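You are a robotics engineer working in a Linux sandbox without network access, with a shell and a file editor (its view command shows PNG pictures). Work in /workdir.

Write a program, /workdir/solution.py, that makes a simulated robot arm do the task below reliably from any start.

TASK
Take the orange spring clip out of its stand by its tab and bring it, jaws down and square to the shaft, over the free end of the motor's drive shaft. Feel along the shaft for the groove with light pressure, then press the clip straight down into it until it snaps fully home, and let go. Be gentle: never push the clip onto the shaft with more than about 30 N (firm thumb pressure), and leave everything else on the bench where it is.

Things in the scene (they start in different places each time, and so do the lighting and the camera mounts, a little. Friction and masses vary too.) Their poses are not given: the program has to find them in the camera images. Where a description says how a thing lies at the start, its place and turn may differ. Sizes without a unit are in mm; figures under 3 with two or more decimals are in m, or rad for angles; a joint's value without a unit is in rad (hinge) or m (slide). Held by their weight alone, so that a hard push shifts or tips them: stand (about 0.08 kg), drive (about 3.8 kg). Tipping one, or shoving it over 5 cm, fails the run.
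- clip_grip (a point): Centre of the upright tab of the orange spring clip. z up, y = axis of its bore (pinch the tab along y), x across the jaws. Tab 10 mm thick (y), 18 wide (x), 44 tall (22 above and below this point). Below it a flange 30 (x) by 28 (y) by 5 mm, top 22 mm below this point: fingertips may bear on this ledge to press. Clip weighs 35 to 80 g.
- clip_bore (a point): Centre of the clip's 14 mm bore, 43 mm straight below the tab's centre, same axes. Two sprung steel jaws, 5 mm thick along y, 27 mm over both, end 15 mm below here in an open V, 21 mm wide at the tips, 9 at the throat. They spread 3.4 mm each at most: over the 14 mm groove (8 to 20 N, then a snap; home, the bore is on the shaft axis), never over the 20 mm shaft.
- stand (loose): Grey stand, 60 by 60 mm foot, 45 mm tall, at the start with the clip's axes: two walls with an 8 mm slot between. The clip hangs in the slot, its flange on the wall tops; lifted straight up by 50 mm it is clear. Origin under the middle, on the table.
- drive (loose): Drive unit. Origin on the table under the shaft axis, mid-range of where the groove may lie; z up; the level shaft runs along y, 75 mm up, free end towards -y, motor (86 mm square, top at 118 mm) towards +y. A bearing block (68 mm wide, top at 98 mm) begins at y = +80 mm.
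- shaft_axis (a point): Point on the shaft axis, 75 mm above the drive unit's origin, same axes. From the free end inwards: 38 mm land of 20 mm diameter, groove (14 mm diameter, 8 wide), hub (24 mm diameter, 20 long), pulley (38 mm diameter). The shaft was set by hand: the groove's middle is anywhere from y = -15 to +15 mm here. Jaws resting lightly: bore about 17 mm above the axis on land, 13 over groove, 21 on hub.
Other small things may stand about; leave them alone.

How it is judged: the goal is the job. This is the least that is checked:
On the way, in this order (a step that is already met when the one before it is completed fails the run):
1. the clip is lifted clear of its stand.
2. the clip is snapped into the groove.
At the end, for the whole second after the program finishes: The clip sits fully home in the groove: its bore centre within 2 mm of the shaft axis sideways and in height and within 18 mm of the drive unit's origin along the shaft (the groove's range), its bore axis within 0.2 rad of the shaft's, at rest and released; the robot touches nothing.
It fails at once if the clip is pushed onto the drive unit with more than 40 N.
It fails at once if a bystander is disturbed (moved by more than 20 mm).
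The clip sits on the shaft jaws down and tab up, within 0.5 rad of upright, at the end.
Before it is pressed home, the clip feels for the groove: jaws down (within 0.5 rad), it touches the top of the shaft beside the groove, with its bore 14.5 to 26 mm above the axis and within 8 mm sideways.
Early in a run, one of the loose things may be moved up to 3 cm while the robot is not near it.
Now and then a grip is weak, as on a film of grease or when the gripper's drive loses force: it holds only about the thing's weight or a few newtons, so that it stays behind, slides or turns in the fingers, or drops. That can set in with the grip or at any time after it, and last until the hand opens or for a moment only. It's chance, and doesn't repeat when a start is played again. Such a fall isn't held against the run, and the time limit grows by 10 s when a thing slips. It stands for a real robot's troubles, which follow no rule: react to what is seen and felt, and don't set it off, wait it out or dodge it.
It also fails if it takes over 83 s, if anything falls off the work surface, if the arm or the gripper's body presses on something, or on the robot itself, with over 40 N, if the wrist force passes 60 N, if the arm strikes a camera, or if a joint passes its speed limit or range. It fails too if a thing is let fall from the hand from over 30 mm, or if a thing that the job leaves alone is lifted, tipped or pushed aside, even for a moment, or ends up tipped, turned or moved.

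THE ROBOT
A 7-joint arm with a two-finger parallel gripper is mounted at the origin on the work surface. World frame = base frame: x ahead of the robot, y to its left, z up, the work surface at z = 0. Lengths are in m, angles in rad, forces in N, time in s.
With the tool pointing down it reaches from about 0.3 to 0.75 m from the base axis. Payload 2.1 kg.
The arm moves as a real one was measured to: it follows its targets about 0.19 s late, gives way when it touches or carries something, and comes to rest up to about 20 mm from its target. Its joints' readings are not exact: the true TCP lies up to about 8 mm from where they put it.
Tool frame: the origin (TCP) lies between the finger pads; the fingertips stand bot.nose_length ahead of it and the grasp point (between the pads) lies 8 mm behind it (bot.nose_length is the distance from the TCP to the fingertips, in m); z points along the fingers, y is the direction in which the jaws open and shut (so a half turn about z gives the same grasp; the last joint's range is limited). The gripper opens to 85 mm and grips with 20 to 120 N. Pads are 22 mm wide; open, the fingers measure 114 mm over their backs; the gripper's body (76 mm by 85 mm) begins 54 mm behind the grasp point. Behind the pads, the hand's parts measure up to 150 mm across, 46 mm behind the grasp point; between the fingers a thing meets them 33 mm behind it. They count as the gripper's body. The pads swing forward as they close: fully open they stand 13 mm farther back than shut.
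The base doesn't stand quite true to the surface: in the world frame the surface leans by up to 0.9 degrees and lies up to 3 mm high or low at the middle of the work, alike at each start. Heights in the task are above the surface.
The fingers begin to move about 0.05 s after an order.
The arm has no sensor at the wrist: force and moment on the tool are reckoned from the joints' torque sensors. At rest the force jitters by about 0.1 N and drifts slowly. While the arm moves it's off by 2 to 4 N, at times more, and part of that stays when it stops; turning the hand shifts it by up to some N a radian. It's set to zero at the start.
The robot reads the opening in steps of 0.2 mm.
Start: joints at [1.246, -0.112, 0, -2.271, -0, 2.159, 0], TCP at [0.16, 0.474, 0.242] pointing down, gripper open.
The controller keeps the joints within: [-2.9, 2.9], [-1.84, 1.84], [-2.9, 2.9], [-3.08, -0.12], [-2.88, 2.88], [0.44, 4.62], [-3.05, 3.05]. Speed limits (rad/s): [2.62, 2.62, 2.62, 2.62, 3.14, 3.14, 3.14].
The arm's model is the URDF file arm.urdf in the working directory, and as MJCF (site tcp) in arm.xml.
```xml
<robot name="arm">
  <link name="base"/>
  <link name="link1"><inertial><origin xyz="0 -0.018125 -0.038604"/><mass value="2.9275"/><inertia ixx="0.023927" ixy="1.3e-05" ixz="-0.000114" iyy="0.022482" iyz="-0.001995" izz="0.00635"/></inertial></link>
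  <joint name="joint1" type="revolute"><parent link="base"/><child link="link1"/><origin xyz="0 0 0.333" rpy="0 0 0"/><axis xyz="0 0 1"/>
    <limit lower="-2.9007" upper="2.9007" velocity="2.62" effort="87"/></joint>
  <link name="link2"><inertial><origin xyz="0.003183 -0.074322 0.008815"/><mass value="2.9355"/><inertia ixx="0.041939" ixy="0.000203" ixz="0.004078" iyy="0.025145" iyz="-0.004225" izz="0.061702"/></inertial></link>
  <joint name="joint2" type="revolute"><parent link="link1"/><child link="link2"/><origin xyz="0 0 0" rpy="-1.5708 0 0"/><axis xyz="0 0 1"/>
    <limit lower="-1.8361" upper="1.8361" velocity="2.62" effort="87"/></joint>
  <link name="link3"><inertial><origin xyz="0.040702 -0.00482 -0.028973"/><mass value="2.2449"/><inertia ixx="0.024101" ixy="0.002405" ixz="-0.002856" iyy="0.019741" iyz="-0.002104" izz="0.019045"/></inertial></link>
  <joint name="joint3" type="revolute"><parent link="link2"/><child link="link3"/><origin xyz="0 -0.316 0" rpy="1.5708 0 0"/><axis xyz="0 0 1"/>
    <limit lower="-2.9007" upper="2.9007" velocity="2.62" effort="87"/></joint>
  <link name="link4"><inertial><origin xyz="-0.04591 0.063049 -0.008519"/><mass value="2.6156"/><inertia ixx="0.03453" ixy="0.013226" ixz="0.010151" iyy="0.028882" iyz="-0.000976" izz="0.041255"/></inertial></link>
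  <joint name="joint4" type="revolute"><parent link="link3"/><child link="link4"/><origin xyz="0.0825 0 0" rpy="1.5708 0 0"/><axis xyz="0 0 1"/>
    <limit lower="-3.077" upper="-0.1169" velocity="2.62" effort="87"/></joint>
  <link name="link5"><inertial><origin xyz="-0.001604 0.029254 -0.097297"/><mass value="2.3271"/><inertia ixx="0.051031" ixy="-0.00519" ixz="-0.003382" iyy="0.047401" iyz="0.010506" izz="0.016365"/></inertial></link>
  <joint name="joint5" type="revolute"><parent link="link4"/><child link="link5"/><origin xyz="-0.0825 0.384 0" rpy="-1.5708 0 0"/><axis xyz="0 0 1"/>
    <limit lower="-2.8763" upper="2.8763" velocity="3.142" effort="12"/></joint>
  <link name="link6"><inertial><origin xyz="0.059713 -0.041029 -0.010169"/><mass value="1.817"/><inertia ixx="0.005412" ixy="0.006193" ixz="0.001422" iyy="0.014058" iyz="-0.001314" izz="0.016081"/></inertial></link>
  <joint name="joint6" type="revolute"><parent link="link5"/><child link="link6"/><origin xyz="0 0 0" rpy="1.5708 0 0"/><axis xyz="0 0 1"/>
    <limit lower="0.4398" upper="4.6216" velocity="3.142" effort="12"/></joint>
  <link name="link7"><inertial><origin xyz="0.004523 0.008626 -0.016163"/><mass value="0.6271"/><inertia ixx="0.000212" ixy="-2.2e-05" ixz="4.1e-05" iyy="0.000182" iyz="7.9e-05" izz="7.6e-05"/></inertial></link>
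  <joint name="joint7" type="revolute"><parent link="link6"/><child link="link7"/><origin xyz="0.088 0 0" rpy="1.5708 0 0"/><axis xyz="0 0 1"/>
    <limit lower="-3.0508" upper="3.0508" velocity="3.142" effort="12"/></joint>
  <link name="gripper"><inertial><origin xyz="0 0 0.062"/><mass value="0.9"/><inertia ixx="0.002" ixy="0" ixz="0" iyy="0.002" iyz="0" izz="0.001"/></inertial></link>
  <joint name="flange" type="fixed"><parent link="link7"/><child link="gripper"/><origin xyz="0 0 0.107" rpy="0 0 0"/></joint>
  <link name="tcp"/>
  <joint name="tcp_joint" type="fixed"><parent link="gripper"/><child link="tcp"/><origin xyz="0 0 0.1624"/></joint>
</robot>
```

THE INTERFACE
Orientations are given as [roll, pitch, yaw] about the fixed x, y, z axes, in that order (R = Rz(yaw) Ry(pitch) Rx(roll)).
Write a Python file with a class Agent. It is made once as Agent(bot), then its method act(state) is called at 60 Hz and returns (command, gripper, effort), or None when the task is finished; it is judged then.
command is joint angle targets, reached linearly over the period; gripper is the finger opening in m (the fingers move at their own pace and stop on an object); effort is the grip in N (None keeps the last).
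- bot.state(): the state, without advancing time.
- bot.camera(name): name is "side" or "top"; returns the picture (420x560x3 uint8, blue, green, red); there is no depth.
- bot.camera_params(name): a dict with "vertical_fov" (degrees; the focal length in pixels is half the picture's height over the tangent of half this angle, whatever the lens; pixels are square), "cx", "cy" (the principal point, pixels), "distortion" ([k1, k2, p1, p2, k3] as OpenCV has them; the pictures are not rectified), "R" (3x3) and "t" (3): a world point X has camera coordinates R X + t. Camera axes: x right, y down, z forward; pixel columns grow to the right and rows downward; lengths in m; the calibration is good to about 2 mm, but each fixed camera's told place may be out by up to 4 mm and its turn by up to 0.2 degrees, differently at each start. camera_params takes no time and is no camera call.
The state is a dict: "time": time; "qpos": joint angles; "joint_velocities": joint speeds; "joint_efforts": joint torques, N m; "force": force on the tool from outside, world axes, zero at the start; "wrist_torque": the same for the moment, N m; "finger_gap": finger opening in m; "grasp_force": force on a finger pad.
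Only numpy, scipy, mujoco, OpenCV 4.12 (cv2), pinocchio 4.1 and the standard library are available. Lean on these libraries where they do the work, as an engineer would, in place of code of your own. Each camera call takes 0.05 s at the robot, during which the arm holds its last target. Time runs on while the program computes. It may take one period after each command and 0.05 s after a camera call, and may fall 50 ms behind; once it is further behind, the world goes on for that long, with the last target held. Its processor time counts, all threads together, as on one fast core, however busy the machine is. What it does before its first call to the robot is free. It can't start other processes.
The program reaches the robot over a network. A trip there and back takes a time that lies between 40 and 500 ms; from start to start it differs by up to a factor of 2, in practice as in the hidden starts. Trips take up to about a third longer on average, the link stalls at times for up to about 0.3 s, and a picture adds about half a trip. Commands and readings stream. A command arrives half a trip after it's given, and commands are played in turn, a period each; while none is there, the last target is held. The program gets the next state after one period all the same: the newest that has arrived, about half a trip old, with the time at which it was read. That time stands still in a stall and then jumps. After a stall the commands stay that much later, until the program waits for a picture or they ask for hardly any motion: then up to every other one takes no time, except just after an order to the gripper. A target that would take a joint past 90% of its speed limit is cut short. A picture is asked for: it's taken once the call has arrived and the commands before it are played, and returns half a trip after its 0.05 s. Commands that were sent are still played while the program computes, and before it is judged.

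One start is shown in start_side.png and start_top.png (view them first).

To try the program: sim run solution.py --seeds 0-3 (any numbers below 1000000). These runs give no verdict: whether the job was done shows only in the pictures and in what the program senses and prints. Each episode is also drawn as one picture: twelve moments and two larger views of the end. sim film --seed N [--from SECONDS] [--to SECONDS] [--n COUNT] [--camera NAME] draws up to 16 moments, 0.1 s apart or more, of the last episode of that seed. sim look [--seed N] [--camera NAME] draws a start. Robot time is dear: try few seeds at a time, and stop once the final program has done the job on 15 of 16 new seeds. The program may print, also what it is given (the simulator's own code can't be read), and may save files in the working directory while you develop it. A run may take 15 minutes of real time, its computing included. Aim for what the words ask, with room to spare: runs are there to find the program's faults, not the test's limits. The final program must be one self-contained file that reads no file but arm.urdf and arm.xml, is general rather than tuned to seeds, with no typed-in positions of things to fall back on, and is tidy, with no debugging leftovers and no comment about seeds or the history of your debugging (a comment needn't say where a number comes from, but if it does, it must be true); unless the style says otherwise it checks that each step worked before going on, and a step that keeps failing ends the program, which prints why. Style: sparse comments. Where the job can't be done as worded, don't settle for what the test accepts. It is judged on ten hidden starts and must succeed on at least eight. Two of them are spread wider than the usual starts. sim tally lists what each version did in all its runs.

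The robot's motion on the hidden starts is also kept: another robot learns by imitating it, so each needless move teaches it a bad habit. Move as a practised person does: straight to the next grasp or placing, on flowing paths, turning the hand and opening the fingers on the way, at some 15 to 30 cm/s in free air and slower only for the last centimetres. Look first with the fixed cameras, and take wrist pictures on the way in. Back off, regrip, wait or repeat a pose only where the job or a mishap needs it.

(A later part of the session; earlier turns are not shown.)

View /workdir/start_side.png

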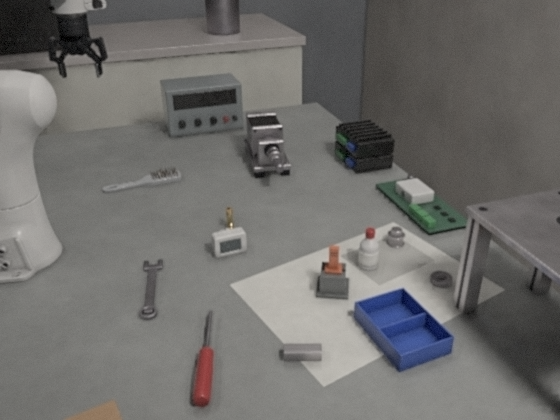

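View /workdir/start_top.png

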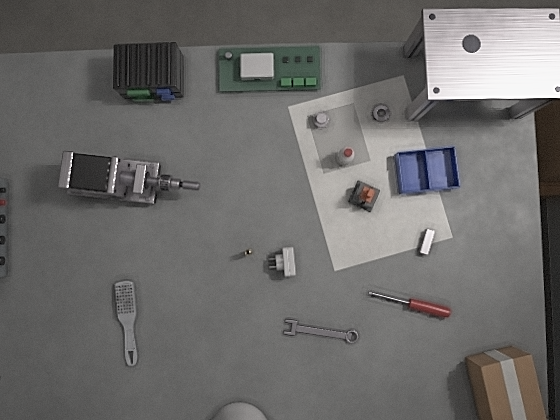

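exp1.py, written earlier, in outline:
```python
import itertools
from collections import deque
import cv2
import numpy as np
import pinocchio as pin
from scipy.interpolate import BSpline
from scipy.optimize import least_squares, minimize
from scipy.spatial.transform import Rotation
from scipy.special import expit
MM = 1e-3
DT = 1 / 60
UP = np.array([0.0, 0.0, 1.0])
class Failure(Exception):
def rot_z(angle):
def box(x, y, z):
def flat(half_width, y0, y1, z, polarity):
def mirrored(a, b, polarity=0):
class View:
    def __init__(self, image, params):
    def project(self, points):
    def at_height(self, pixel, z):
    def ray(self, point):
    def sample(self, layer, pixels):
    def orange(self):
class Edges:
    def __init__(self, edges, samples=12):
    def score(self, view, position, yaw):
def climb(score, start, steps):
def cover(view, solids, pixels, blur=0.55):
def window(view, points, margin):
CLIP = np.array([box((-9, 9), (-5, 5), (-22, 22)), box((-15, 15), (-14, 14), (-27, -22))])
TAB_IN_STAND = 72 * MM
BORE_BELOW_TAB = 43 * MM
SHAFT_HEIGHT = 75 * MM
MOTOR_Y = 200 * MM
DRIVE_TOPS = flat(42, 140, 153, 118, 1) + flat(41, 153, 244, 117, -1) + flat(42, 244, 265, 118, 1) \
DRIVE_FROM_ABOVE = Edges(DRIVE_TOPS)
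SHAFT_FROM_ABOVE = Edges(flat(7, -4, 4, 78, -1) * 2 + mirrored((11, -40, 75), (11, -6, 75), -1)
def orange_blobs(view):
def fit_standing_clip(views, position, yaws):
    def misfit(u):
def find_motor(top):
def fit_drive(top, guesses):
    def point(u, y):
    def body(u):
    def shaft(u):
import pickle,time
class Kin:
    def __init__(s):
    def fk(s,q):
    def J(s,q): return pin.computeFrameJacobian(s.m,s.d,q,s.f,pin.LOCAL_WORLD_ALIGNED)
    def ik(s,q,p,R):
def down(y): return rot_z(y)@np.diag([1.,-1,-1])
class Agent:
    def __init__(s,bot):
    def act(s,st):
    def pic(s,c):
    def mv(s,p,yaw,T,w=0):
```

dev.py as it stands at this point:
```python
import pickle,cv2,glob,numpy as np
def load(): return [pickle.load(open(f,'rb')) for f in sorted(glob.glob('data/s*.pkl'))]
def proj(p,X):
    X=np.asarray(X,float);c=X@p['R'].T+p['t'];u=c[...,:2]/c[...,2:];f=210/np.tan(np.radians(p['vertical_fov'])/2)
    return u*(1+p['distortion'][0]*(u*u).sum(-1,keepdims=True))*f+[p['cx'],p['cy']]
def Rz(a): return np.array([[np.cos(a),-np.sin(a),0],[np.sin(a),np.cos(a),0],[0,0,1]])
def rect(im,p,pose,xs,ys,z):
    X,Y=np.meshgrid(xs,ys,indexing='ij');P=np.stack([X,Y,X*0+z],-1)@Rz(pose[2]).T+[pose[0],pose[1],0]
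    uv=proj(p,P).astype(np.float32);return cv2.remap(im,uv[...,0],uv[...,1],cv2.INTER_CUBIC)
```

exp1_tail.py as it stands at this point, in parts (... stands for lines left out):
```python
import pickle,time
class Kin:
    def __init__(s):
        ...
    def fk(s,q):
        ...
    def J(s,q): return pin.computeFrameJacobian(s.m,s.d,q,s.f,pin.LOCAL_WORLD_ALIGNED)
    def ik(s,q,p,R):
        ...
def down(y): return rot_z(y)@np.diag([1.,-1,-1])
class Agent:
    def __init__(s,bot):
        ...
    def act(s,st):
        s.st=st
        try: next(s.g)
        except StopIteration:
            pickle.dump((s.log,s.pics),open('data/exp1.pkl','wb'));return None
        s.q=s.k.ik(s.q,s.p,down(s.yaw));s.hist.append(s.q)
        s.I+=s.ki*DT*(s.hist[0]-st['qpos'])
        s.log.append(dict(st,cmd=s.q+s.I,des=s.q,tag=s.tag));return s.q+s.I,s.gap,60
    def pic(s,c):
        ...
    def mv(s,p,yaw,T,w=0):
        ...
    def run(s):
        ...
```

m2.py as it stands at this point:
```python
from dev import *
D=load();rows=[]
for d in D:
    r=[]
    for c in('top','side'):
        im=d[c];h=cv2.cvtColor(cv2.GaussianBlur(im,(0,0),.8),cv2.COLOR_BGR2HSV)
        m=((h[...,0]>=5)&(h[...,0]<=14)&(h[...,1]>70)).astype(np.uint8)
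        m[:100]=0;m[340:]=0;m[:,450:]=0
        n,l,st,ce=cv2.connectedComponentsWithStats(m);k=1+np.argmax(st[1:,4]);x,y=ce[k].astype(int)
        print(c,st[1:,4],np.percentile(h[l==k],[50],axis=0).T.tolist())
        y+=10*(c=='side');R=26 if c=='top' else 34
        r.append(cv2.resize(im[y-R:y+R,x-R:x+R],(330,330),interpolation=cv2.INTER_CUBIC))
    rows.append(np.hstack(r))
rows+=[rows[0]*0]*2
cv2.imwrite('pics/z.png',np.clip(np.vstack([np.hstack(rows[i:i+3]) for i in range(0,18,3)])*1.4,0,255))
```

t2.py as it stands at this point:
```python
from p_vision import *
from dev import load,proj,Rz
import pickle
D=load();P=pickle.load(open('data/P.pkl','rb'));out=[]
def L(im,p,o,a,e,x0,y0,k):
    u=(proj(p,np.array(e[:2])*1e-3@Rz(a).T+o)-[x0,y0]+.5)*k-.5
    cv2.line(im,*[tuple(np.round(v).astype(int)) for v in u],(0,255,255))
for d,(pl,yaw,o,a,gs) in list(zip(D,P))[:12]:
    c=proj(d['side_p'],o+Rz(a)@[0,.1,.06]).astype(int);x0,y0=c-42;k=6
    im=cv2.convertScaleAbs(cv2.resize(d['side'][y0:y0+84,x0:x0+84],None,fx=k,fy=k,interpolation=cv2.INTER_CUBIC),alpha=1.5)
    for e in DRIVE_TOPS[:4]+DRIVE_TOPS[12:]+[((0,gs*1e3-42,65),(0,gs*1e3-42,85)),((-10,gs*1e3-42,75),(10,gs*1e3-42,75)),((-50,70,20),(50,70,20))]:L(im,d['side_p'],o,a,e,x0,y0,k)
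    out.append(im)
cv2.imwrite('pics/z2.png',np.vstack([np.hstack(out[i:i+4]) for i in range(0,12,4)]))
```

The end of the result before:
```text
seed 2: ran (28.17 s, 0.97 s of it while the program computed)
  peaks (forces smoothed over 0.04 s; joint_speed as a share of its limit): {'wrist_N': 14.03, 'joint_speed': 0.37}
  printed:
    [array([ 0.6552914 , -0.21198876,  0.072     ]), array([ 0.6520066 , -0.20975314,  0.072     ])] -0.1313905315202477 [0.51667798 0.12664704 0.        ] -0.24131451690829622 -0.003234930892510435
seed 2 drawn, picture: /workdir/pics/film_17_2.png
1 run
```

```bash
cd /workdir; python -c "import matplotlib" ; cat > plot.py <<'E'
import numpy as np,cv2
C=[(0,0,220),(0,150,0),(220,0,0),(0,140,200),(200,0,200),(130,130,0),(0,0,0)]
def plot(t,panels,fn,marks=(),W=1800,H=230):
    out=[]
    for name,Y in panels:
        Y=np.asarray(Y,float).reshape(len(t),-1);im=np.full((H,W,3),255,np.uint8);lo,hi=np.nanmin(Y),np.nanmax(Y)+1e-9
        X=lambda a:(60+(np.asarray(a)-t[0])/(t[-1]-t[0])*(W-70)).astype(int);V=lambda a:(H-12-(np.asarray(a)-lo)/(hi-lo)*(H-24)).astype(int)
        st=10**np.floor(np.log10((hi-lo)/3));st*=[1,2,5][int((hi-lo)/st>8)+int((hi-lo)/st>16)]
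        for v in np.arange(np.ceil(lo/st)*st,hi,st):cv2.line(im,(60,int(V(v))),(W,int(V(v))),(225,)*3);cv2.putText(im,'%.3g'%round(v,6),(2,int(V(v))+4),0,.4,(0,0,0))
        for a in np.arange(np.ceil(t[0]),t[-1]):cv2.line(im,(int(X(a)),0),(int(X(a)),H),(225,)*3);cv2.putText(im,'%d'%a,(int(X(a)),H-2),0,.4,(0,0,0))
        for a,l in marks:cv2.line(im,(int(X(a)),0),(int(X(a)),H),(150,)*3);cv2.putText(im,l,(int(X(a)),28),0,.4,(90,90,90))
        for k in range(Y.shape[1]):cv2.polylines(im,[np.column_stack([X(t),V(Y[:,k])]).astype(np.int32)],False,C[k],1,cv2.LINE_AA)
        cv2.putText(im,name,(70,13),0,.5,(0,0,0));out.append(im)
    cv2.imwrite(fn,np.vstack(out))
E
cat > a1.py <<'E'
from exp1 import *
from plot import plot
from dev import proj
np.set_printoptions(precision=2,suppress=True,linewidth=150)
L,P=pickle.load(open('data/exp1.pkl','rb'));k=Kin();A=lambda n:np.array([l[n] for l in L])
t=A('time');q=A('qpos');cmd=A('cmd');p=np.array([k.fk(x)[0] for x in q]);pc=np.array([k.fk(x)[0] for x in cmd]);pd=np.array([k.fk(x)[0] for x in A('des')])
ro=np.array([pin.log3(k.fk(x)[1]@k.fk(y)[1].T) for x,y in zip(q,A('des'))])
mk=[(t[i],L[i]['tag']) for i in range(1,len(L)) if L[i]['tag']!=L[i-1]['tag']]
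plot(t,[('p-pdes',np.clip((p-pd)*1e3,-15,15)),('pc-pdes',(pc-pd)*1e3),('rot',np.clip(ro,-.04,.04)),('F',A('force')),('M',A('wrist_torque')),('cmd-q',np.clip(cmd-q,-.04,.04)),('gap,gf',np.c_[A('finger_gap')*1e3,A('grasp_force')]),('p-pend',np.clip((p-p[-1])*1e3,-25,25))],'pics/z.png',mk)
out=[]
for tag,c,im,pr,st in P[2:]:
    x,y=proj(pr,k.fk(st['qpos'])[0]).astype(int);im=cv2.copyMakeBorder(im,60,60,60,60,0);z=cv2.convertScaleAbs(cv2.resize(im[y:y+100,x+10:x+110],None,fx=5,fy=5,interpolation=cv2.INTER_CUBIC),alpha=1.4)
    cv2.circle(z,(252,302),2,(0,255,255));cv2.putText(z,tag+' '+c,(5,15),0,.6,(0,255,255));out.append(z)
out+=[z*0]*(-len(out)%4)
cv2.imwrite('pics/z2.png',np.vstack([np.hstack(out[i:i+4]) for i in range(0,len(out),4)]))
E
python a1.py
```

View /workdir/pics/z.png

View /workdir/pics/z2.png

View /workdir/pics/film_17_2.png

```text
Traceback (most recent call last):
  File "<string>", line 1, in <module>
    import matplotlib
ModuleNotFoundError: No module named 'matplotlib'
```

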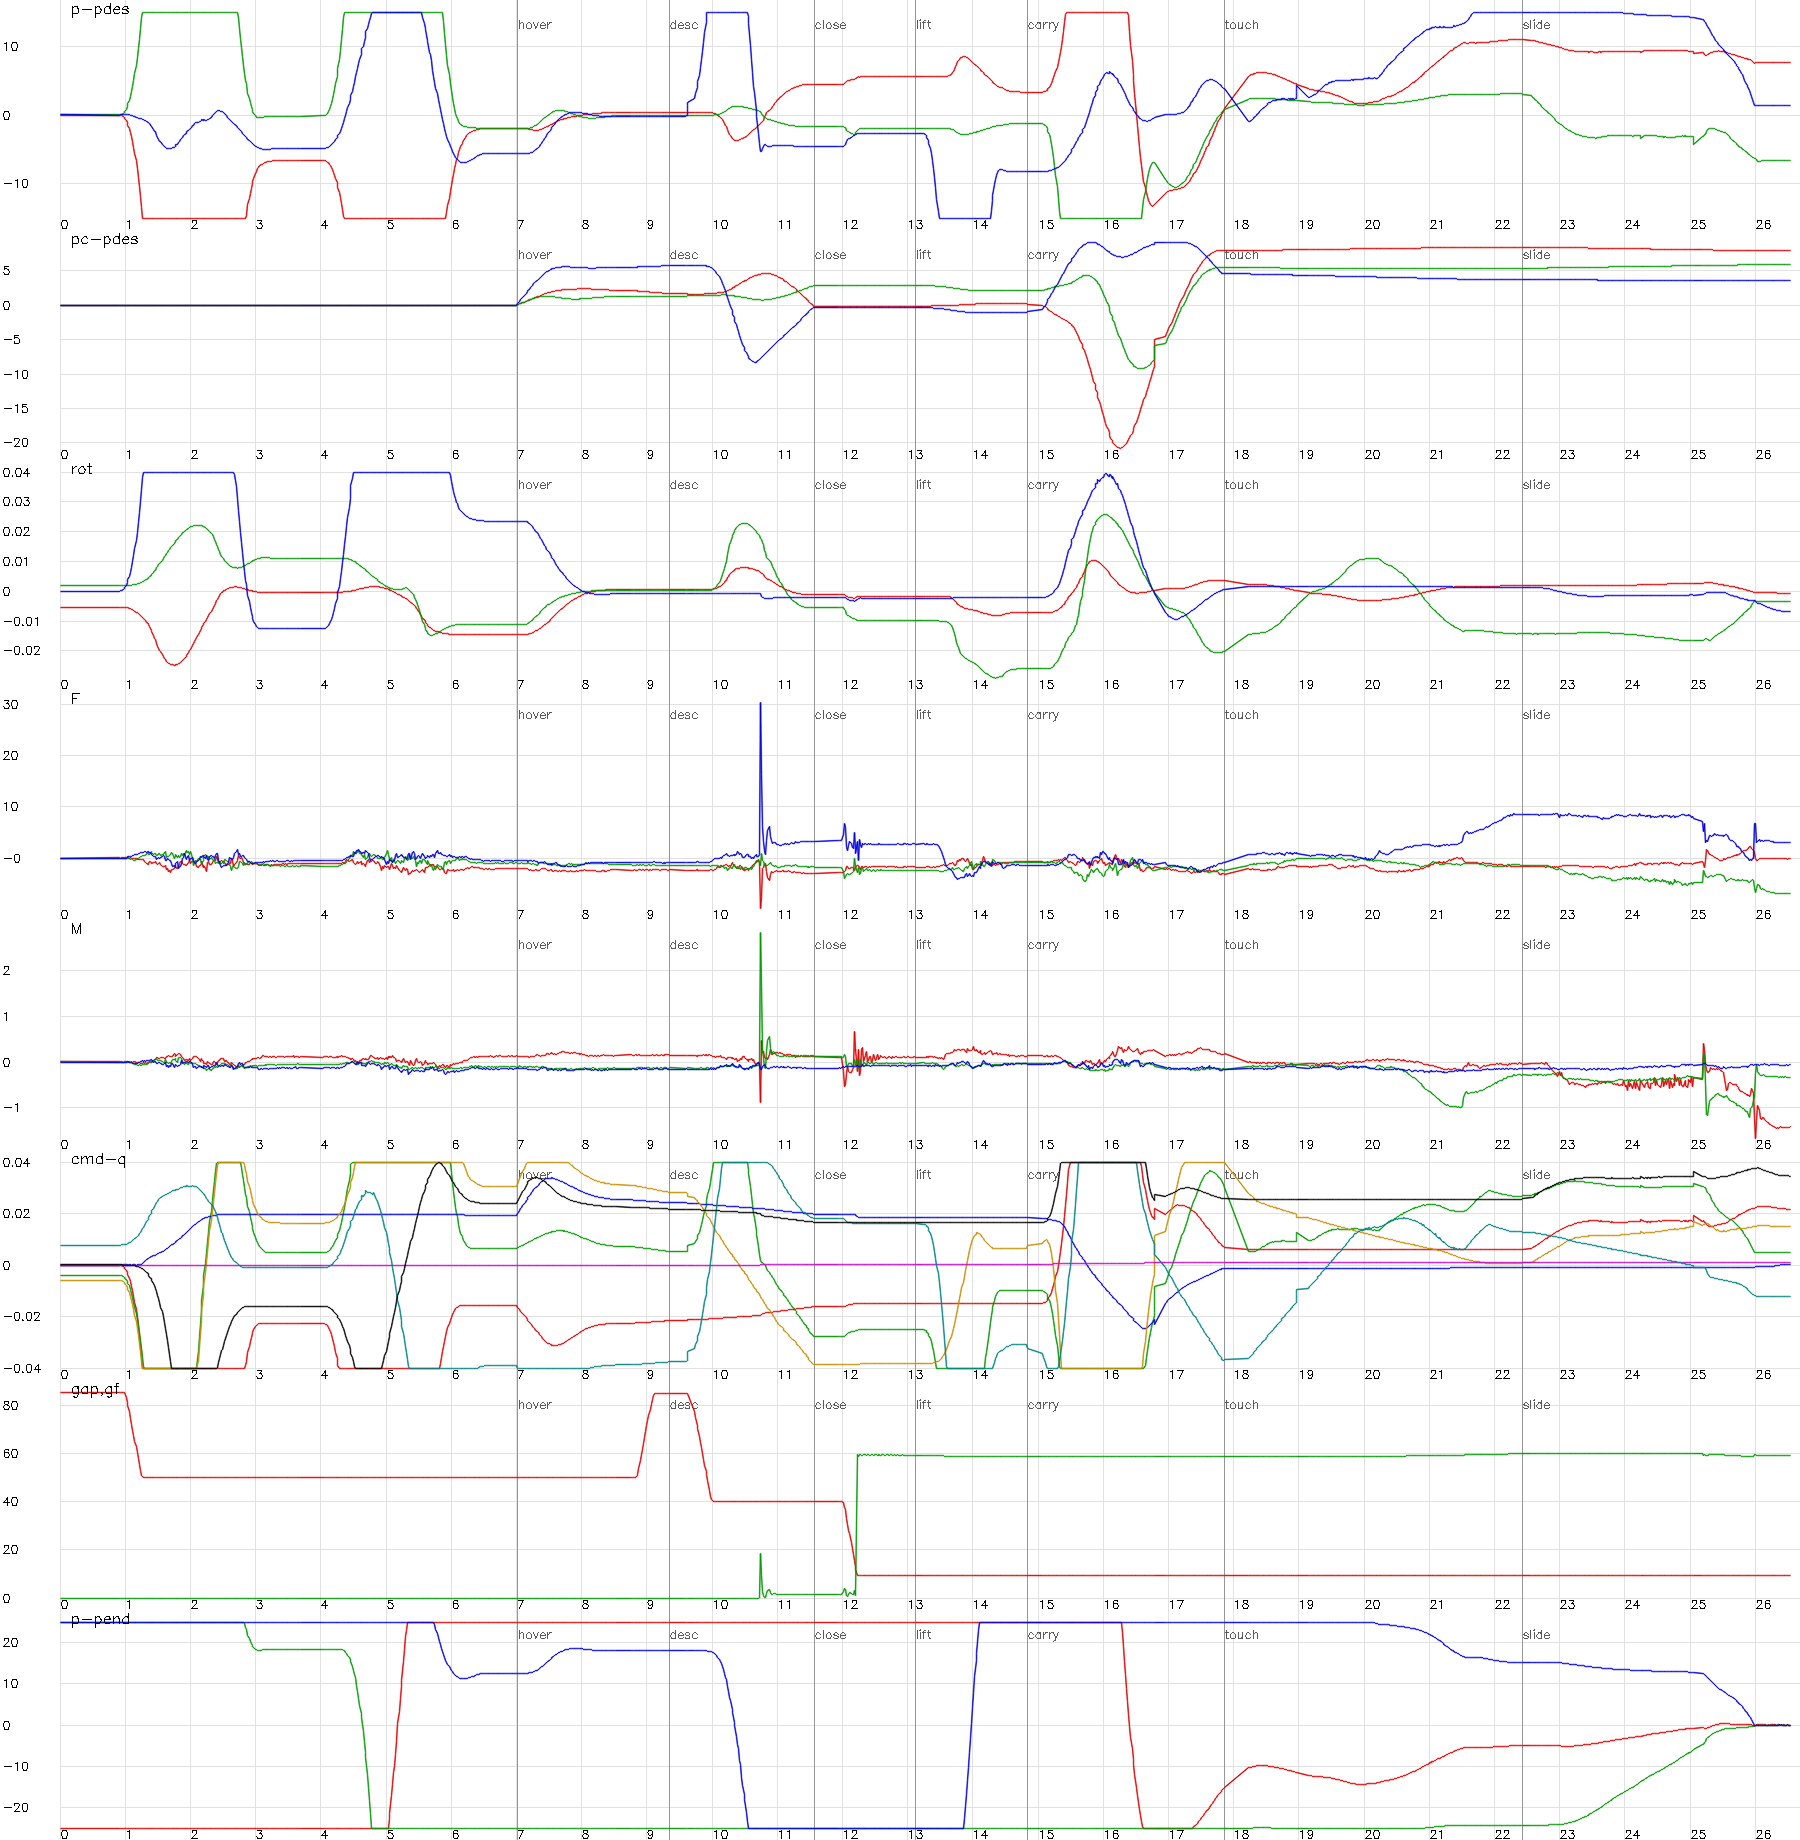

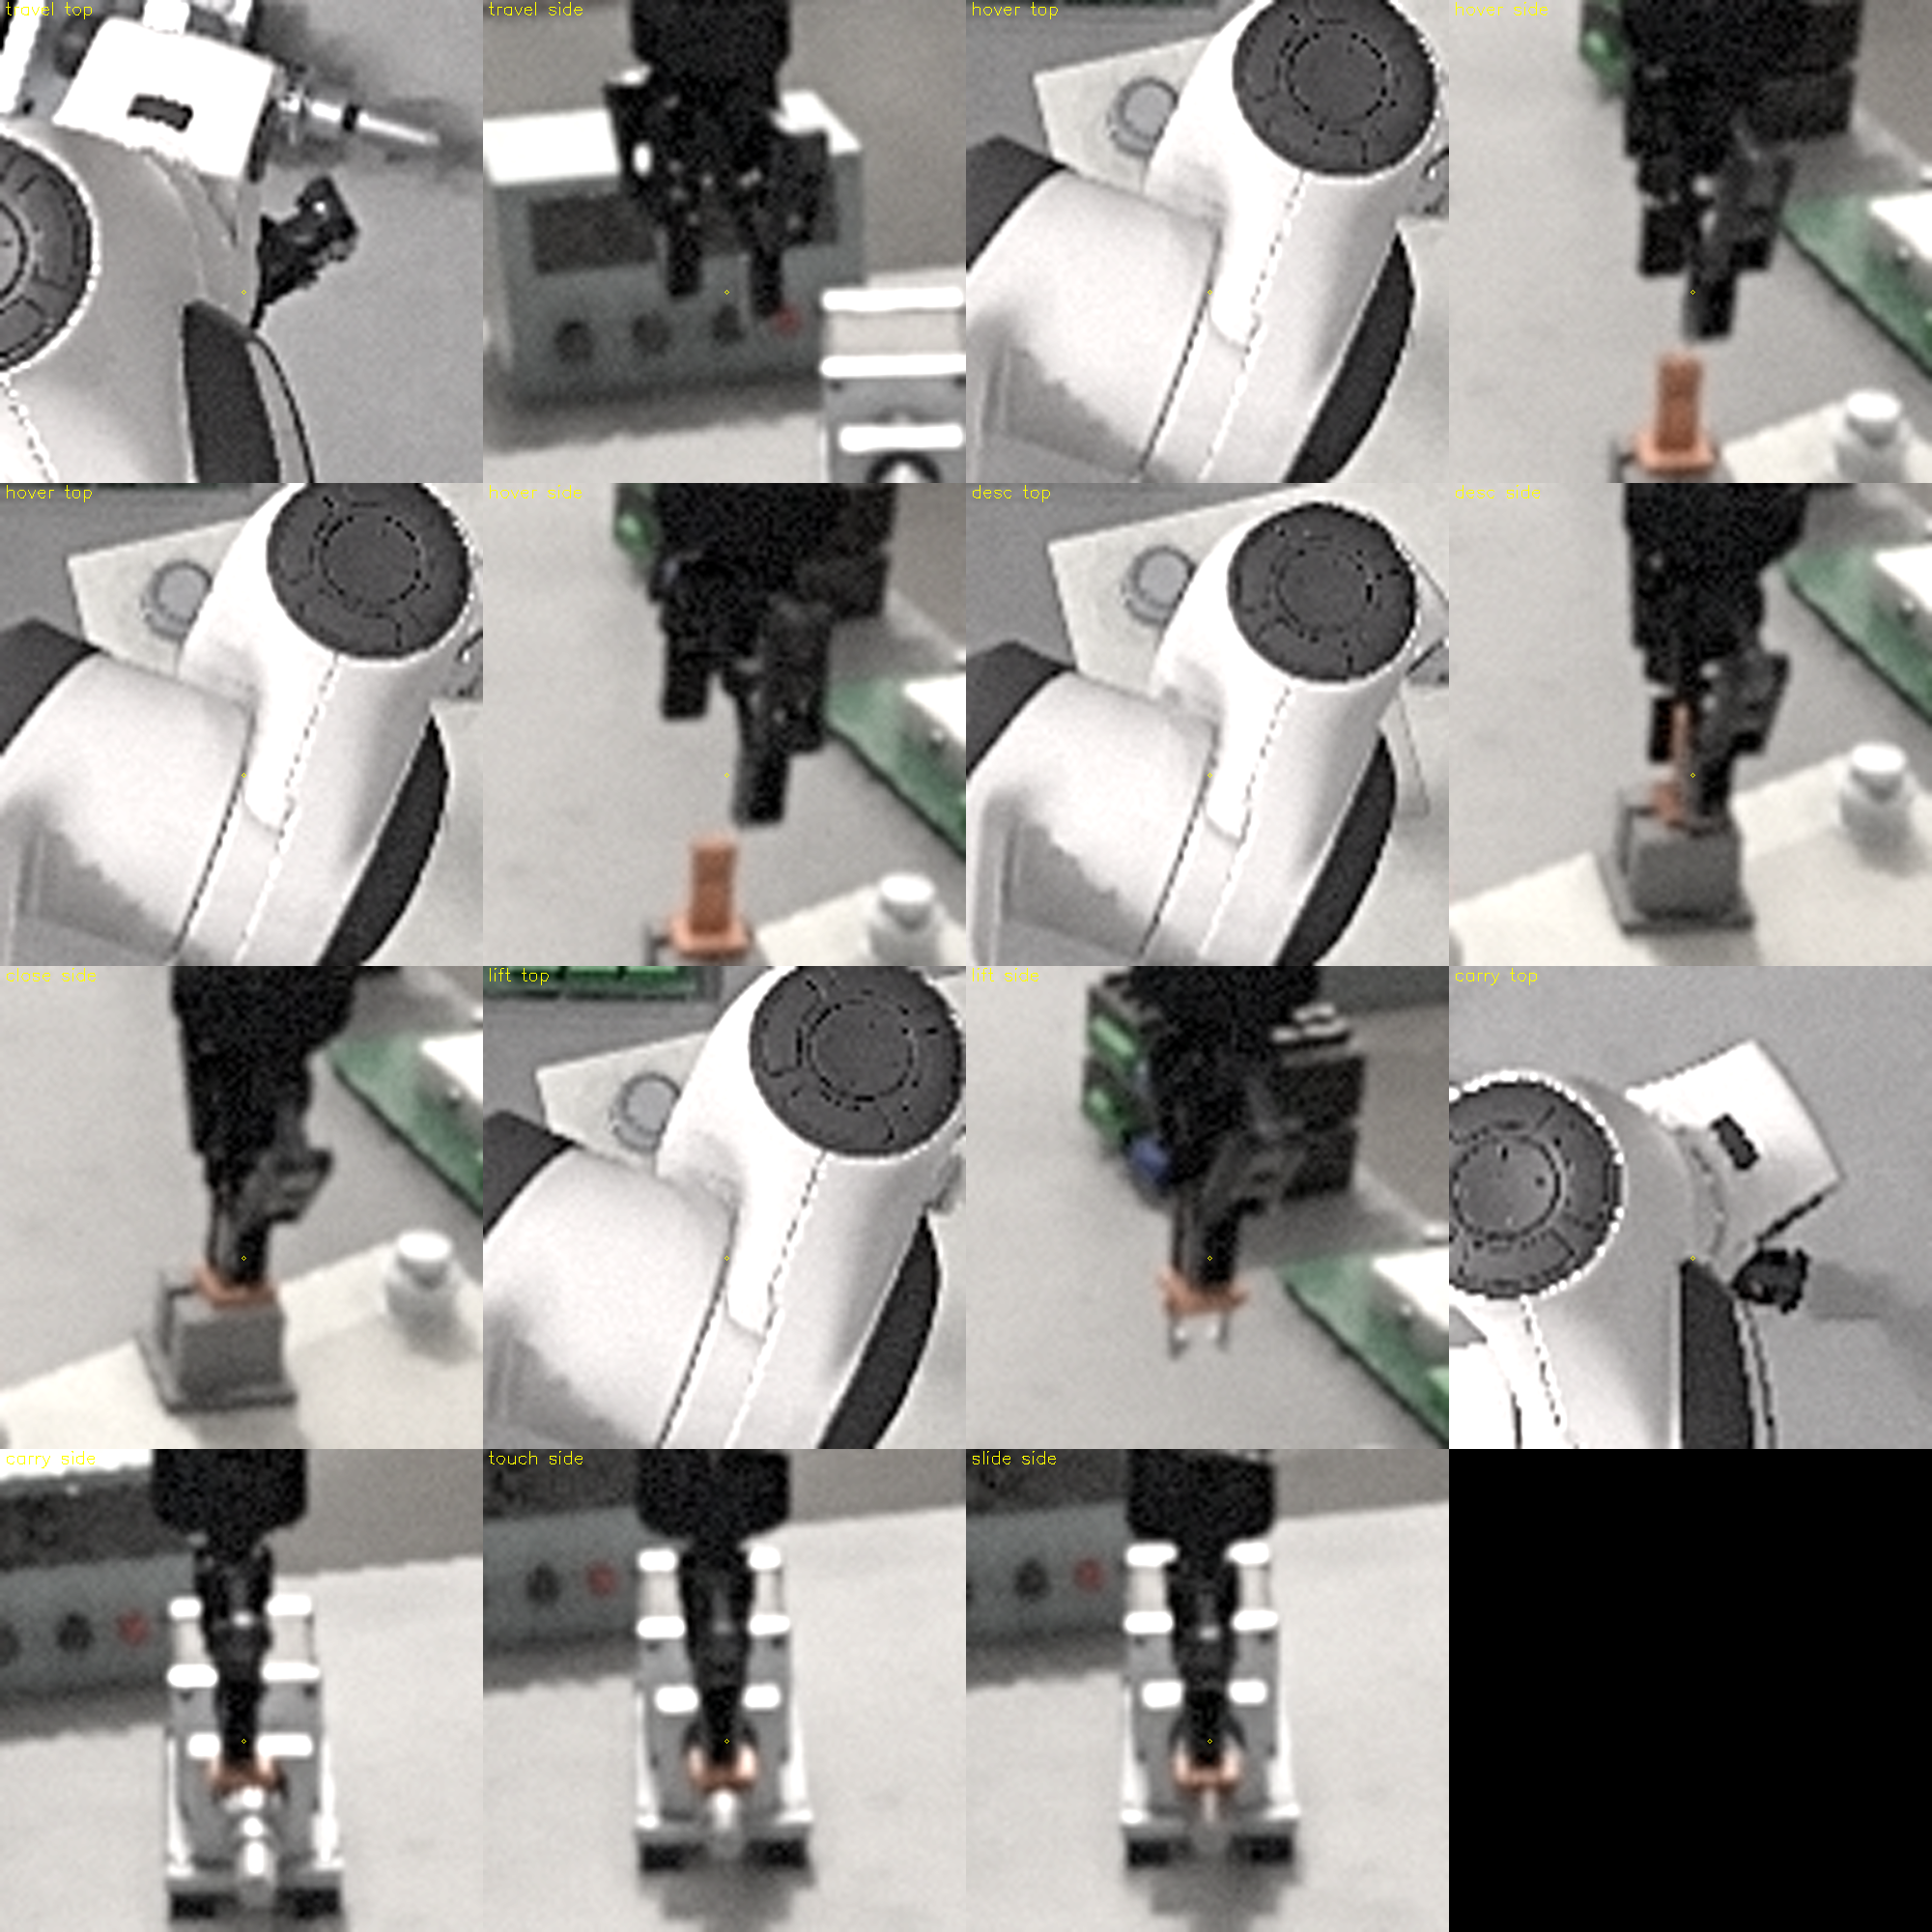

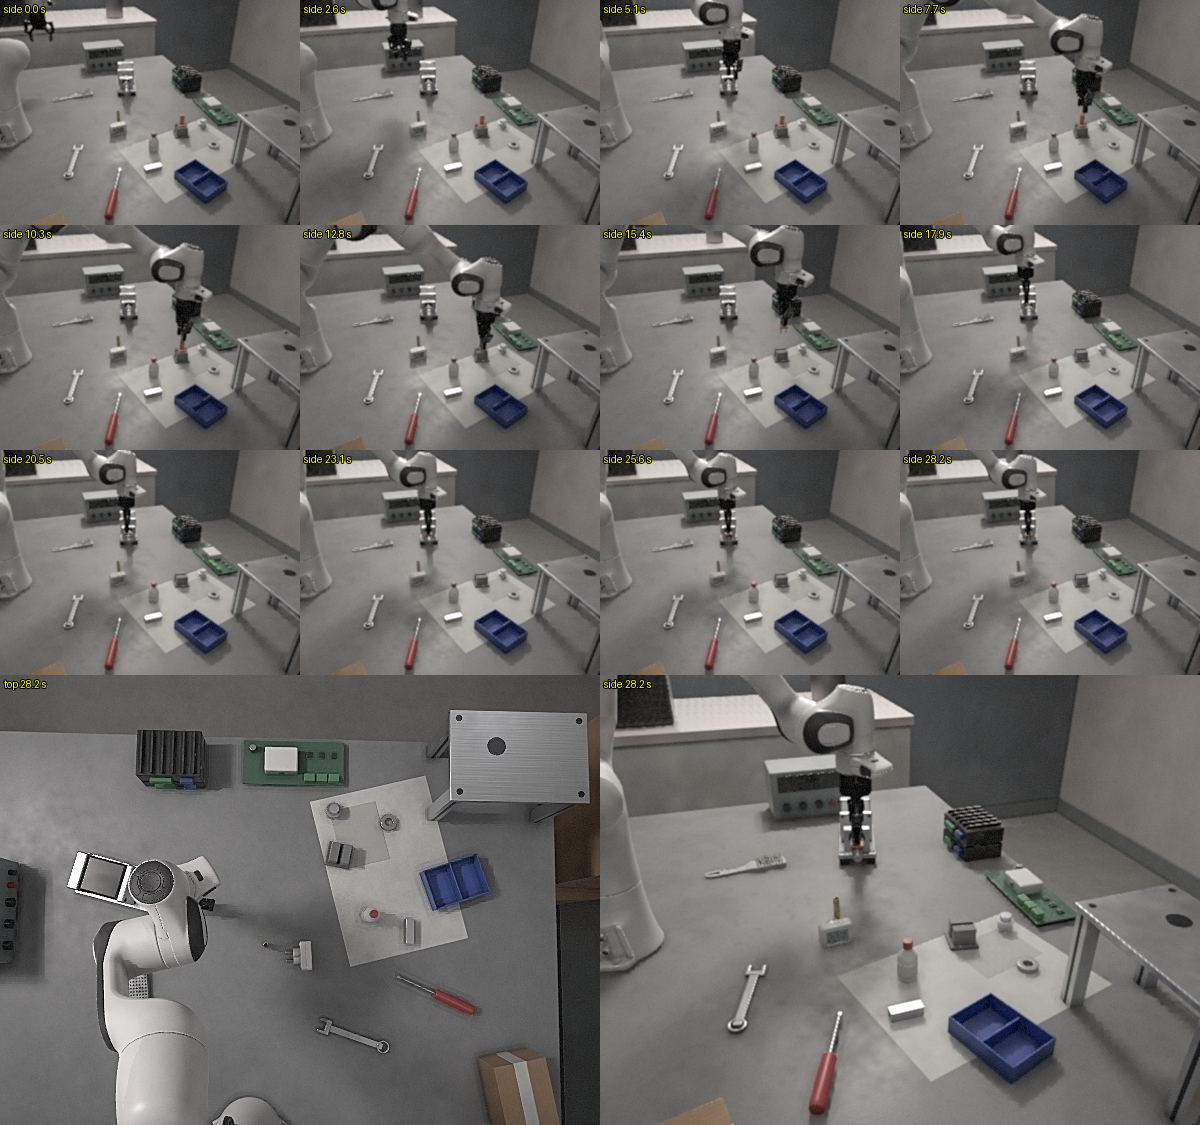

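```bash
cd /workdir; cat > a2.py <<'E'
from exp1 import *
from plot import plot
np.set_printoptions(precision=2,suppress=True,linewidth=150)
L,P=pickle.load(open('data/exp1.pkl','rb'));k=Kin();A=lambda n:np.array([l[n] for l in L])
t=A('time');q=A('qpos');cmd=A('cmd');v=A('joint_velocities');tau=A('joint_efforts');F=np.c_[A('force'),A('wrist_torque')]
print(np.unique(np.round(np.diff(t),3),return_counts=True));print([(i,t[i],round(t[i+1]-t[i],3)) for i in np.where(np.diff(t)>.04)[0]])
g=np.array([pin.computeGeneralizedGravity(k.m,k.d,x).copy() for x in q])
Kq=np.diag([40,30,50,25,35,25,10]);Kx=np.diag([750]*3+[15]*3)
J=np.array([k.J(x) for x in q]);K=J.transpose(0,2,1)@Kx@J+Kq
e=np.roll(cmd,5,0)-q
u=(K@e[...,None])[...,0]
plot(t,[('j%d: tau-g, Ke/3, v*5'%(j+1),np.clip(np.c_[tau[:,j]-g[:,j],u[:,j],v[:,j]*5],-6,6)) for j in range(7)],'pics/z.png')
E
python a2.py
```

View /workdir/pics/z.png

```text
(array([0.  , 0.01, 0.02, 0.03, 0.07, 0.12, 0.13, 0.14, 0.17, 0.18, 0.24, 0.34, 0.36, 0.38, 0.92]), array([ 34, 224, 929, 221,   1,   1,   2,   1,   1,   1,   3,   1,   1,   1,   1]))
[(np.int64(0), np.float64(0.0), np.float64(0.917)), (np.int64(168), np.float64(3.6917), np.float64(0.342)), (np.int64(438), np.float64(8.5167), np.float64(0.242)), (np.int64(474), np.float64(9.35), np.float64(0.242)), (np.int64(483), np.float64(9.6167), np.float64(0.117)), (np.int64(594), np.float64(11.575), np.float64(0.358)), (np.int64(666), np.float64(13.1167), np.float64(0.133)), (np.int64(762), np.float64(14.8333), np.float64(0.242)), (np.int64(875), np.float64(16.7917), np.float64(0.167)), (np.int64(930), np.float64(17.8583), np.float64(0.375)), (np.int64(985), np.float64(18.9667), np.float64(0.183)), (np.int64(1183), np.float64(22.4333), np.float64(0.142)), (np.int64(1287), np.float64(24.2417), np.float64(0.067)), (np.int64(1340), np.float64(25.0583), np.float64(0.133))]
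```

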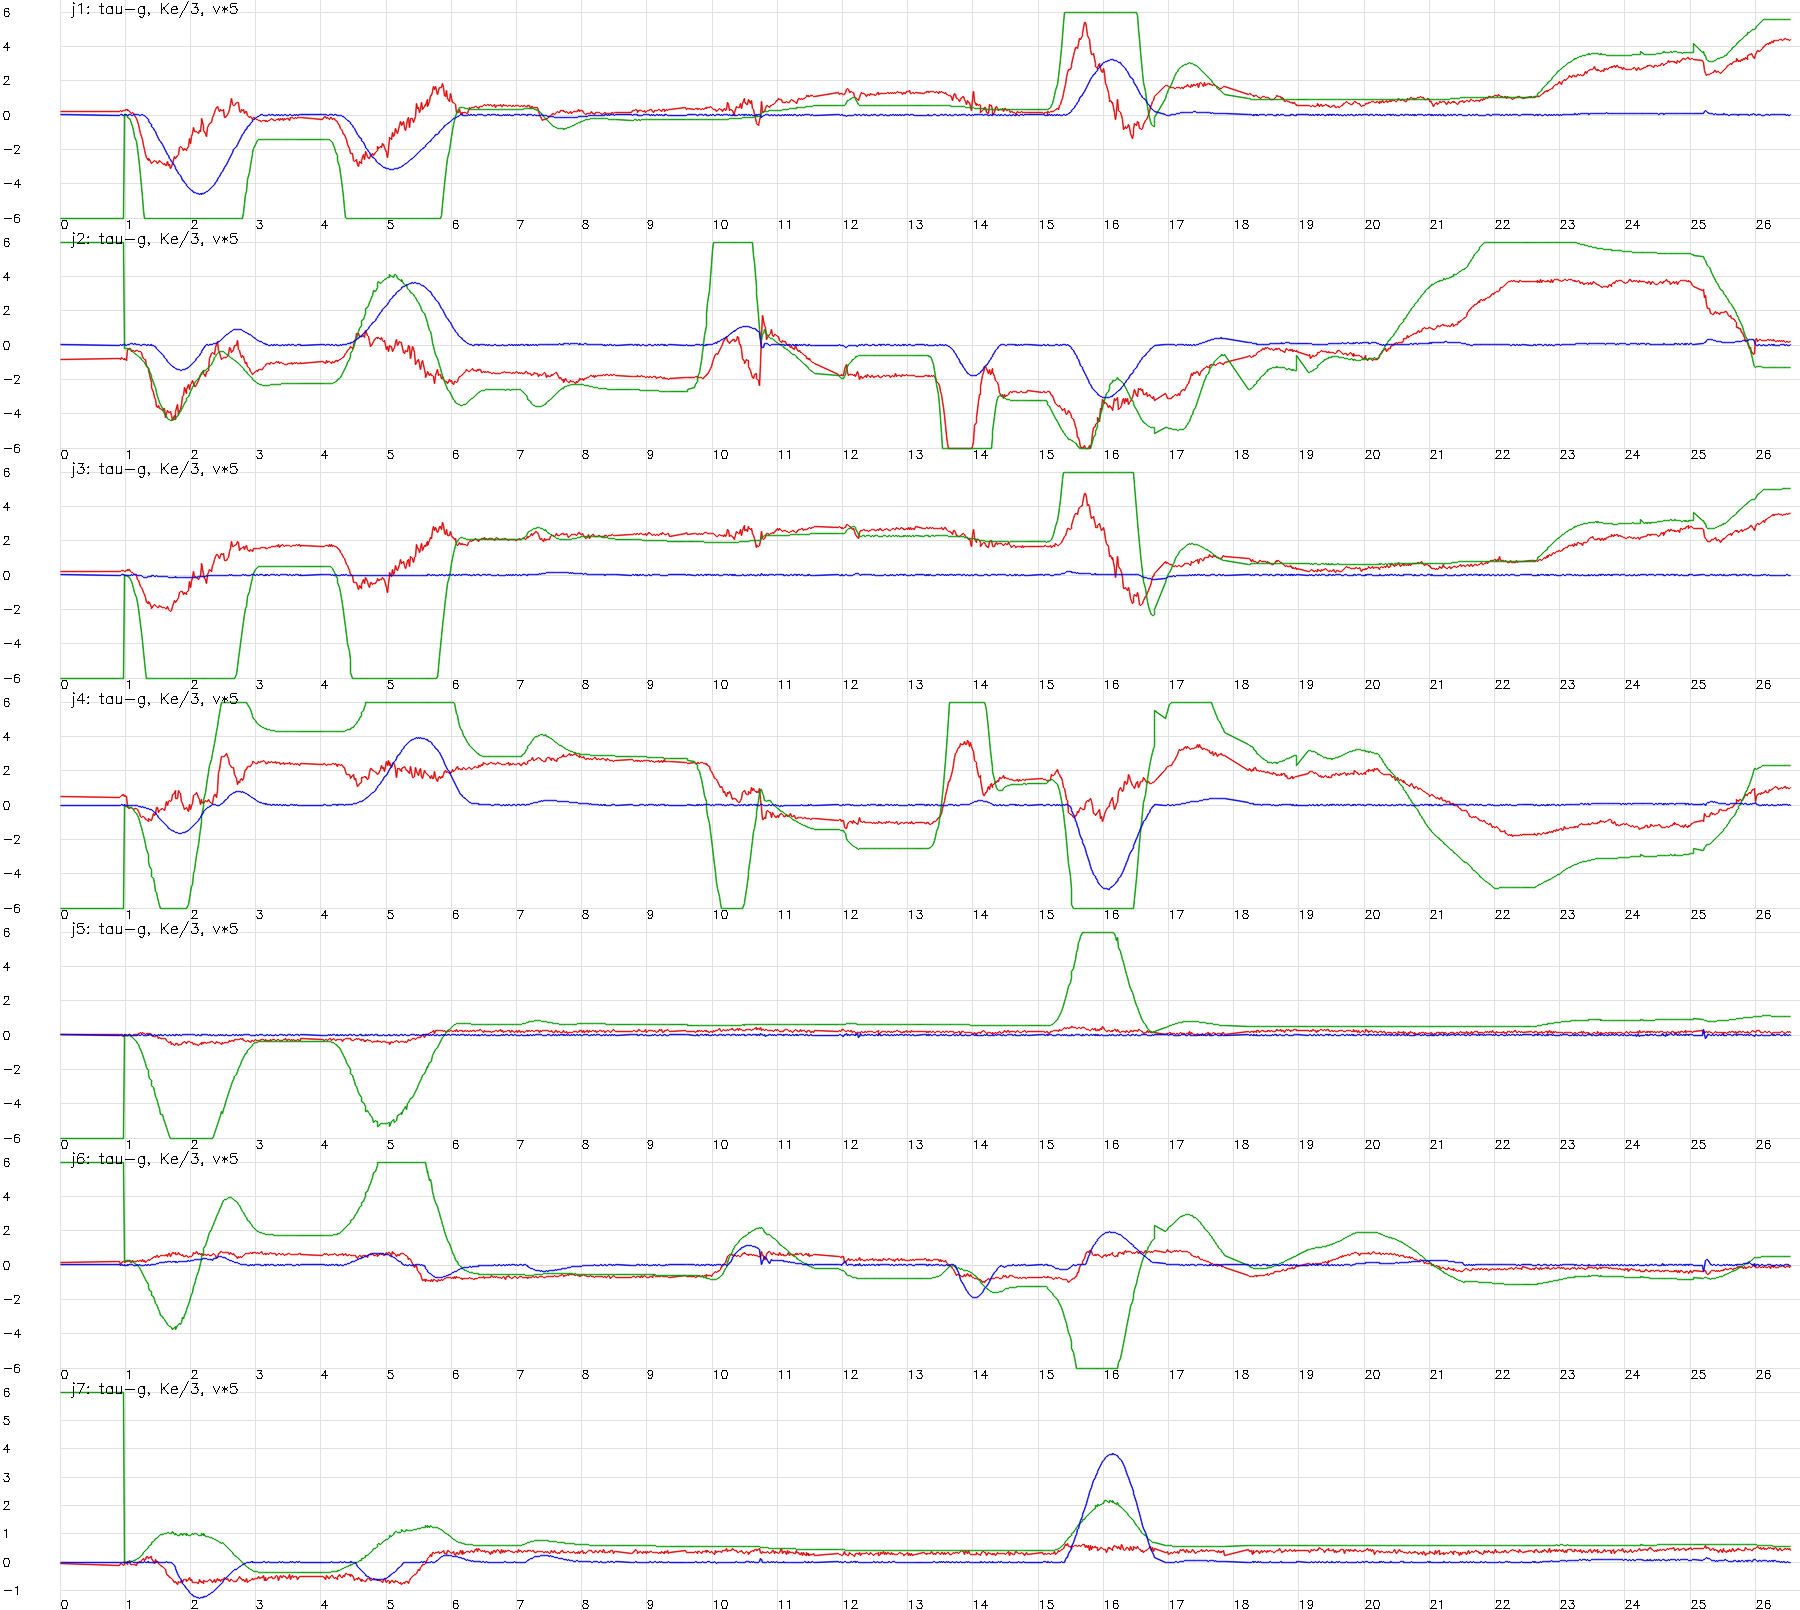

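```bash
cd /workdir; cat >> a2.py <<'E'
from scipy.ndimage import uniform_filter1d as uf, maximum_filter1d as mf
bad=mf(np.r_[np.diff(t)>.04,0].astype(int),41)>0
ts=uf(t,7)
def reg(dl,show=False):
    c=np.array([np.interp(t-dl,ts,cmd[:,j]) for j in range(7)]).T;e=c-q
    cols=[]
    for w in(e,-v):
        for sl in(slice(0,3),slice(3,6)): cols.append(np.einsum('nij,nik,nk->nj',J[:,sl],J[:,sl],w))
        for j in range(7): cols.append(w*np.eye(7)[j])
    for j in range(7): cols.append(np.ones_like(e)*np.eye(7)[j])
    cols.append(J[:,2])
    X=np.stack(cols,-1);y=tau-g
    th=np.linalg.lstsq(X[~bad].reshape(-1,X.shape[-1]),y[~bad].ravel(),rcond=None)[0];r=X@th-y
    print(dl,r[~bad].std(0),r[~bad].std())
    if show: print('K',th[:9],'\nD',th[9:18],'\nb',th[18:])
    return X@th
for dl in(.03,.05,.07,.09,.11,.13,.15,.18):reg(dl,1)
a=np.gradient(uf(v,5,axis=0),axis=0)*60
fr=tau-np.array([pin.rnea(k.m,k.d,*x).copy() for x in zip(q,v,a)])
free=(t<10.5)|((t>13.7)&(t<20))
for j in range(7):
    m=free&(abs(v[:,j])>.02)&~bad
    if m.sum()>5: print(j,np.linalg.lstsq(np.c_[np.sign(v[m,j]),v[m,j],np.ones(m.sum())],fr[m,j],rcond=None)[0])
y=reg(.09)
plot(t,[('j%d: tau-g, fit, v*5, fric'%(j+1),np.clip(np.c_[tau[:,j]-g[:,j],y[:,j],v[:,j]*5,fr[:,j]],-6,6)) for j in range(7)],'pics/z.png')
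E
python a2.py | tail -n +3
```

```text
0.03 [0.64 0.98 0.5  0.8  0.22 0.31 0.19] 0.5910673488922997
K [196.71   7.73  25.86  29.15  48.8   11.16 -94.89  20.98  15.41] 
D [30.82  1.28  6.1   5.62 14.74  3.83 -4.94  3.4   2.76] 
b [ 0.84  2.64  0.87 -1.73  0.   -0.47 -0.23  5.57]
0.05 [0.57 0.91 0.47 0.74 0.22 0.32 0.16] 0.5475761051374123
K [ 219.16    7.51   30.79   31.57   48.51   13.85 -101.03   22.6    15.95] 
D [31.9   1.18  6.55  5.93 10.4   4.56 -4.62  3.44  2.62] 
b [ 0.83  2.57  0.83 -1.69  0.01 -0.45 -0.23  5.38]
0.07 [0.5  0.84 0.45 0.67 0.21 0.34 0.14] 0.5052515267688882
K [ 242.53    7.26   35.48   34.03   48.22   16.83 -107.21   24.14   16.26] 
D [32.32  1.09  6.74  6.17  5.46  5.26 -4.26  3.38  2.41] 
b [ 0.82  2.49  0.78 -1.65  0.01 -0.43 -0.22  5.2 ]
0.09 [0.44 0.77 0.43 0.61 0.19 0.36 0.12] 0.46834555437748004
K [ 265.8     7.     39.55   36.6    47.98   19.87 -112.55   25.53   16.38] 
D [31.83  1.    6.62  6.35 -0.16  5.87 -3.9   3.18  2.15] 
b [ 0.81  2.43  0.74 -1.61  0.01 -0.41 -0.2   5.03]
0.11 [0.42 0.72 0.42 0.56 0.18 0.38 0.11] 0.44310945845145505
K [ 286.91    6.72   42.53   39.36   47.84   22.54 -115.26   26.67   16.42] 
D [30.15  0.91  6.17  6.48 -6.22  6.25 -3.56  2.84  1.86] 
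b [ 0.79  2.38  0.7  -1.58  0.02 -0.39 -0.19  4.9 ]
0.13 [0.44 0.69 0.43 0.52 0.16 0.4  0.1 ] 0.4342592282266254
K [ 304.04    6.42   44.21   42.35   47.78   24.42 -114.45   27.5    16.44] 
D [ 27.17   0.8    5.41   6.53 -12.47   6.32  -3.2    2.38   1.55] 
b [ 0.78  2.36  0.66 -1.57  0.02 -0.38 -0.18  4.83]
0.15 [0.5  0.68 0.44 0.52 0.15 0.41 0.09] 0.44312146274213343
K [ 315.97    6.08   44.55   45.51   47.81   25.12 -108.99   27.99   16.56] 
D [ 22.99   0.68   4.43   6.48 -18.57   6.04  -2.76   1.8    1.25] 
b [ 0.77  2.37  0.64 -1.58  0.02 -0.38 -0.17  4.83]
0.18 [0.61 0.7  0.49 0.55 0.12 0.42 0.09] 0.47948737287337284
K [323.95   5.55  43.34  50.06  47.82  23.82 -94.2   28.15  16.93] 
D [ 15.09   0.48   2.8    6.09 -26.67   5.09  -2.25   0.82   0.78] 
b [ 0.75  2.48  0.62 -1.64  0.01 -0.4  -0.17  5.  ]
0 [0.92 0.74 0.45]
1 [ 1.55  0.29 -2.32]
2 [ 1.4  -7.73  0.89]
3 [ 1.28 -0.76  1.21]
5 [ 0.66  0.13 -0.05]
6 [ 0.51  0.19 -0.12]
0.09 [0.44 0.77 0.43 0.61 0.19 0.36 0.12] 0.46834555437748004
```

```bash
cd /workdir; cat > a3.py <<'E'
exec(open('a2.py').read().split('def reg')[0].replace('print(','(lambda *a:0)('))
for j in range(7):
  best=None
  for dl in np.arange(.04,.2,.01):
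    c=np.array([np.interp(t-dl,ts,cmd[:,i]) for i in range(7)]).T;e=c-q
    cols=[]
    for w in(e,-v):
        for sl in(slice(0,3),slice(3,6)): cols.append(np.einsum('nij,nik,nk->nj',J[:,sl],J[:,sl],w)[:,j])
        cols.append(w[:,j])
    cols+=[np.ones(len(t)),g[:,j]]
    X=np.array(cols).T;y=(tau-g)[:,j];th=np.linalg.lstsq(X[~bad],y[~bad],rcond=None)[0];r=(X@th-y)
    if best is None or r[~bad].std()<best[0]:best=(r[~bad].std(),dl,th)
  print(j,round(best[0],2),round(best[1],2),best[2])
for tt in(.95,3.5,6.8,9,13,14.7,22.4,26.4):
    i=np.searchsorted(t,tt);print(tt,'e',(cmd-q)[i]*1e3,'tau',(tau-g)[i],'JF',-J[i].T@F[i])
E
python a3.py
```

```text
0 0.33 0.15 [545.75  17.1   26.25  42.46   3.68   1.64   0.41  -0.  ]
1 0.66 0.15 [326.83  25.1   38.39  23.83   5.66   5.57   1.67   0.06]
2 0.33 0.15 [446.79  17.27  50.91  30.91   2.53   0.22   0.45   0.37]
3 0.46 0.13 [291.78 -12.4   22.71  23.99  -0.12   6.5   -3.49   0.19]
4 0.06 0.07 [55.53 12.56  6.01  5.99  2.28 -4.09 -0.09  0.03]
5 0.13 0.18 [134.33  20.55  15.7   10.71   1.86   0.83  -4.24   1.79]
6 0.07 0.12 [-0.   13.8   9.25  0.    2.11  0.99 -0.13  1.37]
0.95 e [-0.5  -4.38  0.   -6.4  -0.01  7.83 -0.01] tau [ 0.24 -0.83  0.26  0.6  -0.06  0.22 -0.1 ] JF [ 0.03 -0.    0.03  0.01  0.01  0.01 -0.01]
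3.5 e [-22.65   4.76  19.57  16.28  -0.01  -1.15 -15.94] tau [-0.2  -1.08  1.72  2.39 -0.28  0.69 -0.54] JF [ 0.66 -0.35  0.64  0.84  0.01  0.38 -0.14]
6.8 e [-15.82   6.46  19.23  30.4   -0.01 -38.95  23.82] tau [ 0.6  -1.6   2.09  2.36  0.14 -0.65  0.4 ] JF [ 1.2  -0.67  1.1   0.91  0.04  0.43 -0.14]
9 e [-22.23   6.41  24.84  29.91  -0.04 -38.31  22.2 ] tau [ 0.21 -1.9   2.32  2.57  0.16 -0.7   0.32] JF [ 1.51 -0.88  1.4   1.06  0.1   0.47 -0.15]
13 e [-15.03 -25.11  18.44 -38.37   0.33  15.98  16.66] tau [ 1.36 -1.79  2.74 -1.08  0.22  0.25  0.23] JF [ 2.09  1.65  2.04 -0.76  0.26 -0.   -0.08]
14.7 e [-15.02 -10.    18.38   6.56   0.34 -30.78  16.65] tau [ 0.17 -2.77  1.64  1.39  0.21 -0.76  0.3 ] JF [ 0.76 -0.98  0.68  0.76  0.04  0.24 -0.05]
22.4 e [ 5.85 26.74 -0.8   0.53  1.11 12.84 25.53] tau [ 1.    3.73  0.78 -1.75  0.13 -0.22  0.36] JF [ 0.67  4.38  0.71 -2.71  0.05 -0.53 -0.14]
26.4 e [ 21.88   5.02   0.04  15.13   0.81 -12.17  34.79] tau [ 4.4   0.24  3.53  1.    0.18 -0.08  0.42] JF [ 3.7   1.22  4.25 -0.25  1.54  0.24 -0.07]
```

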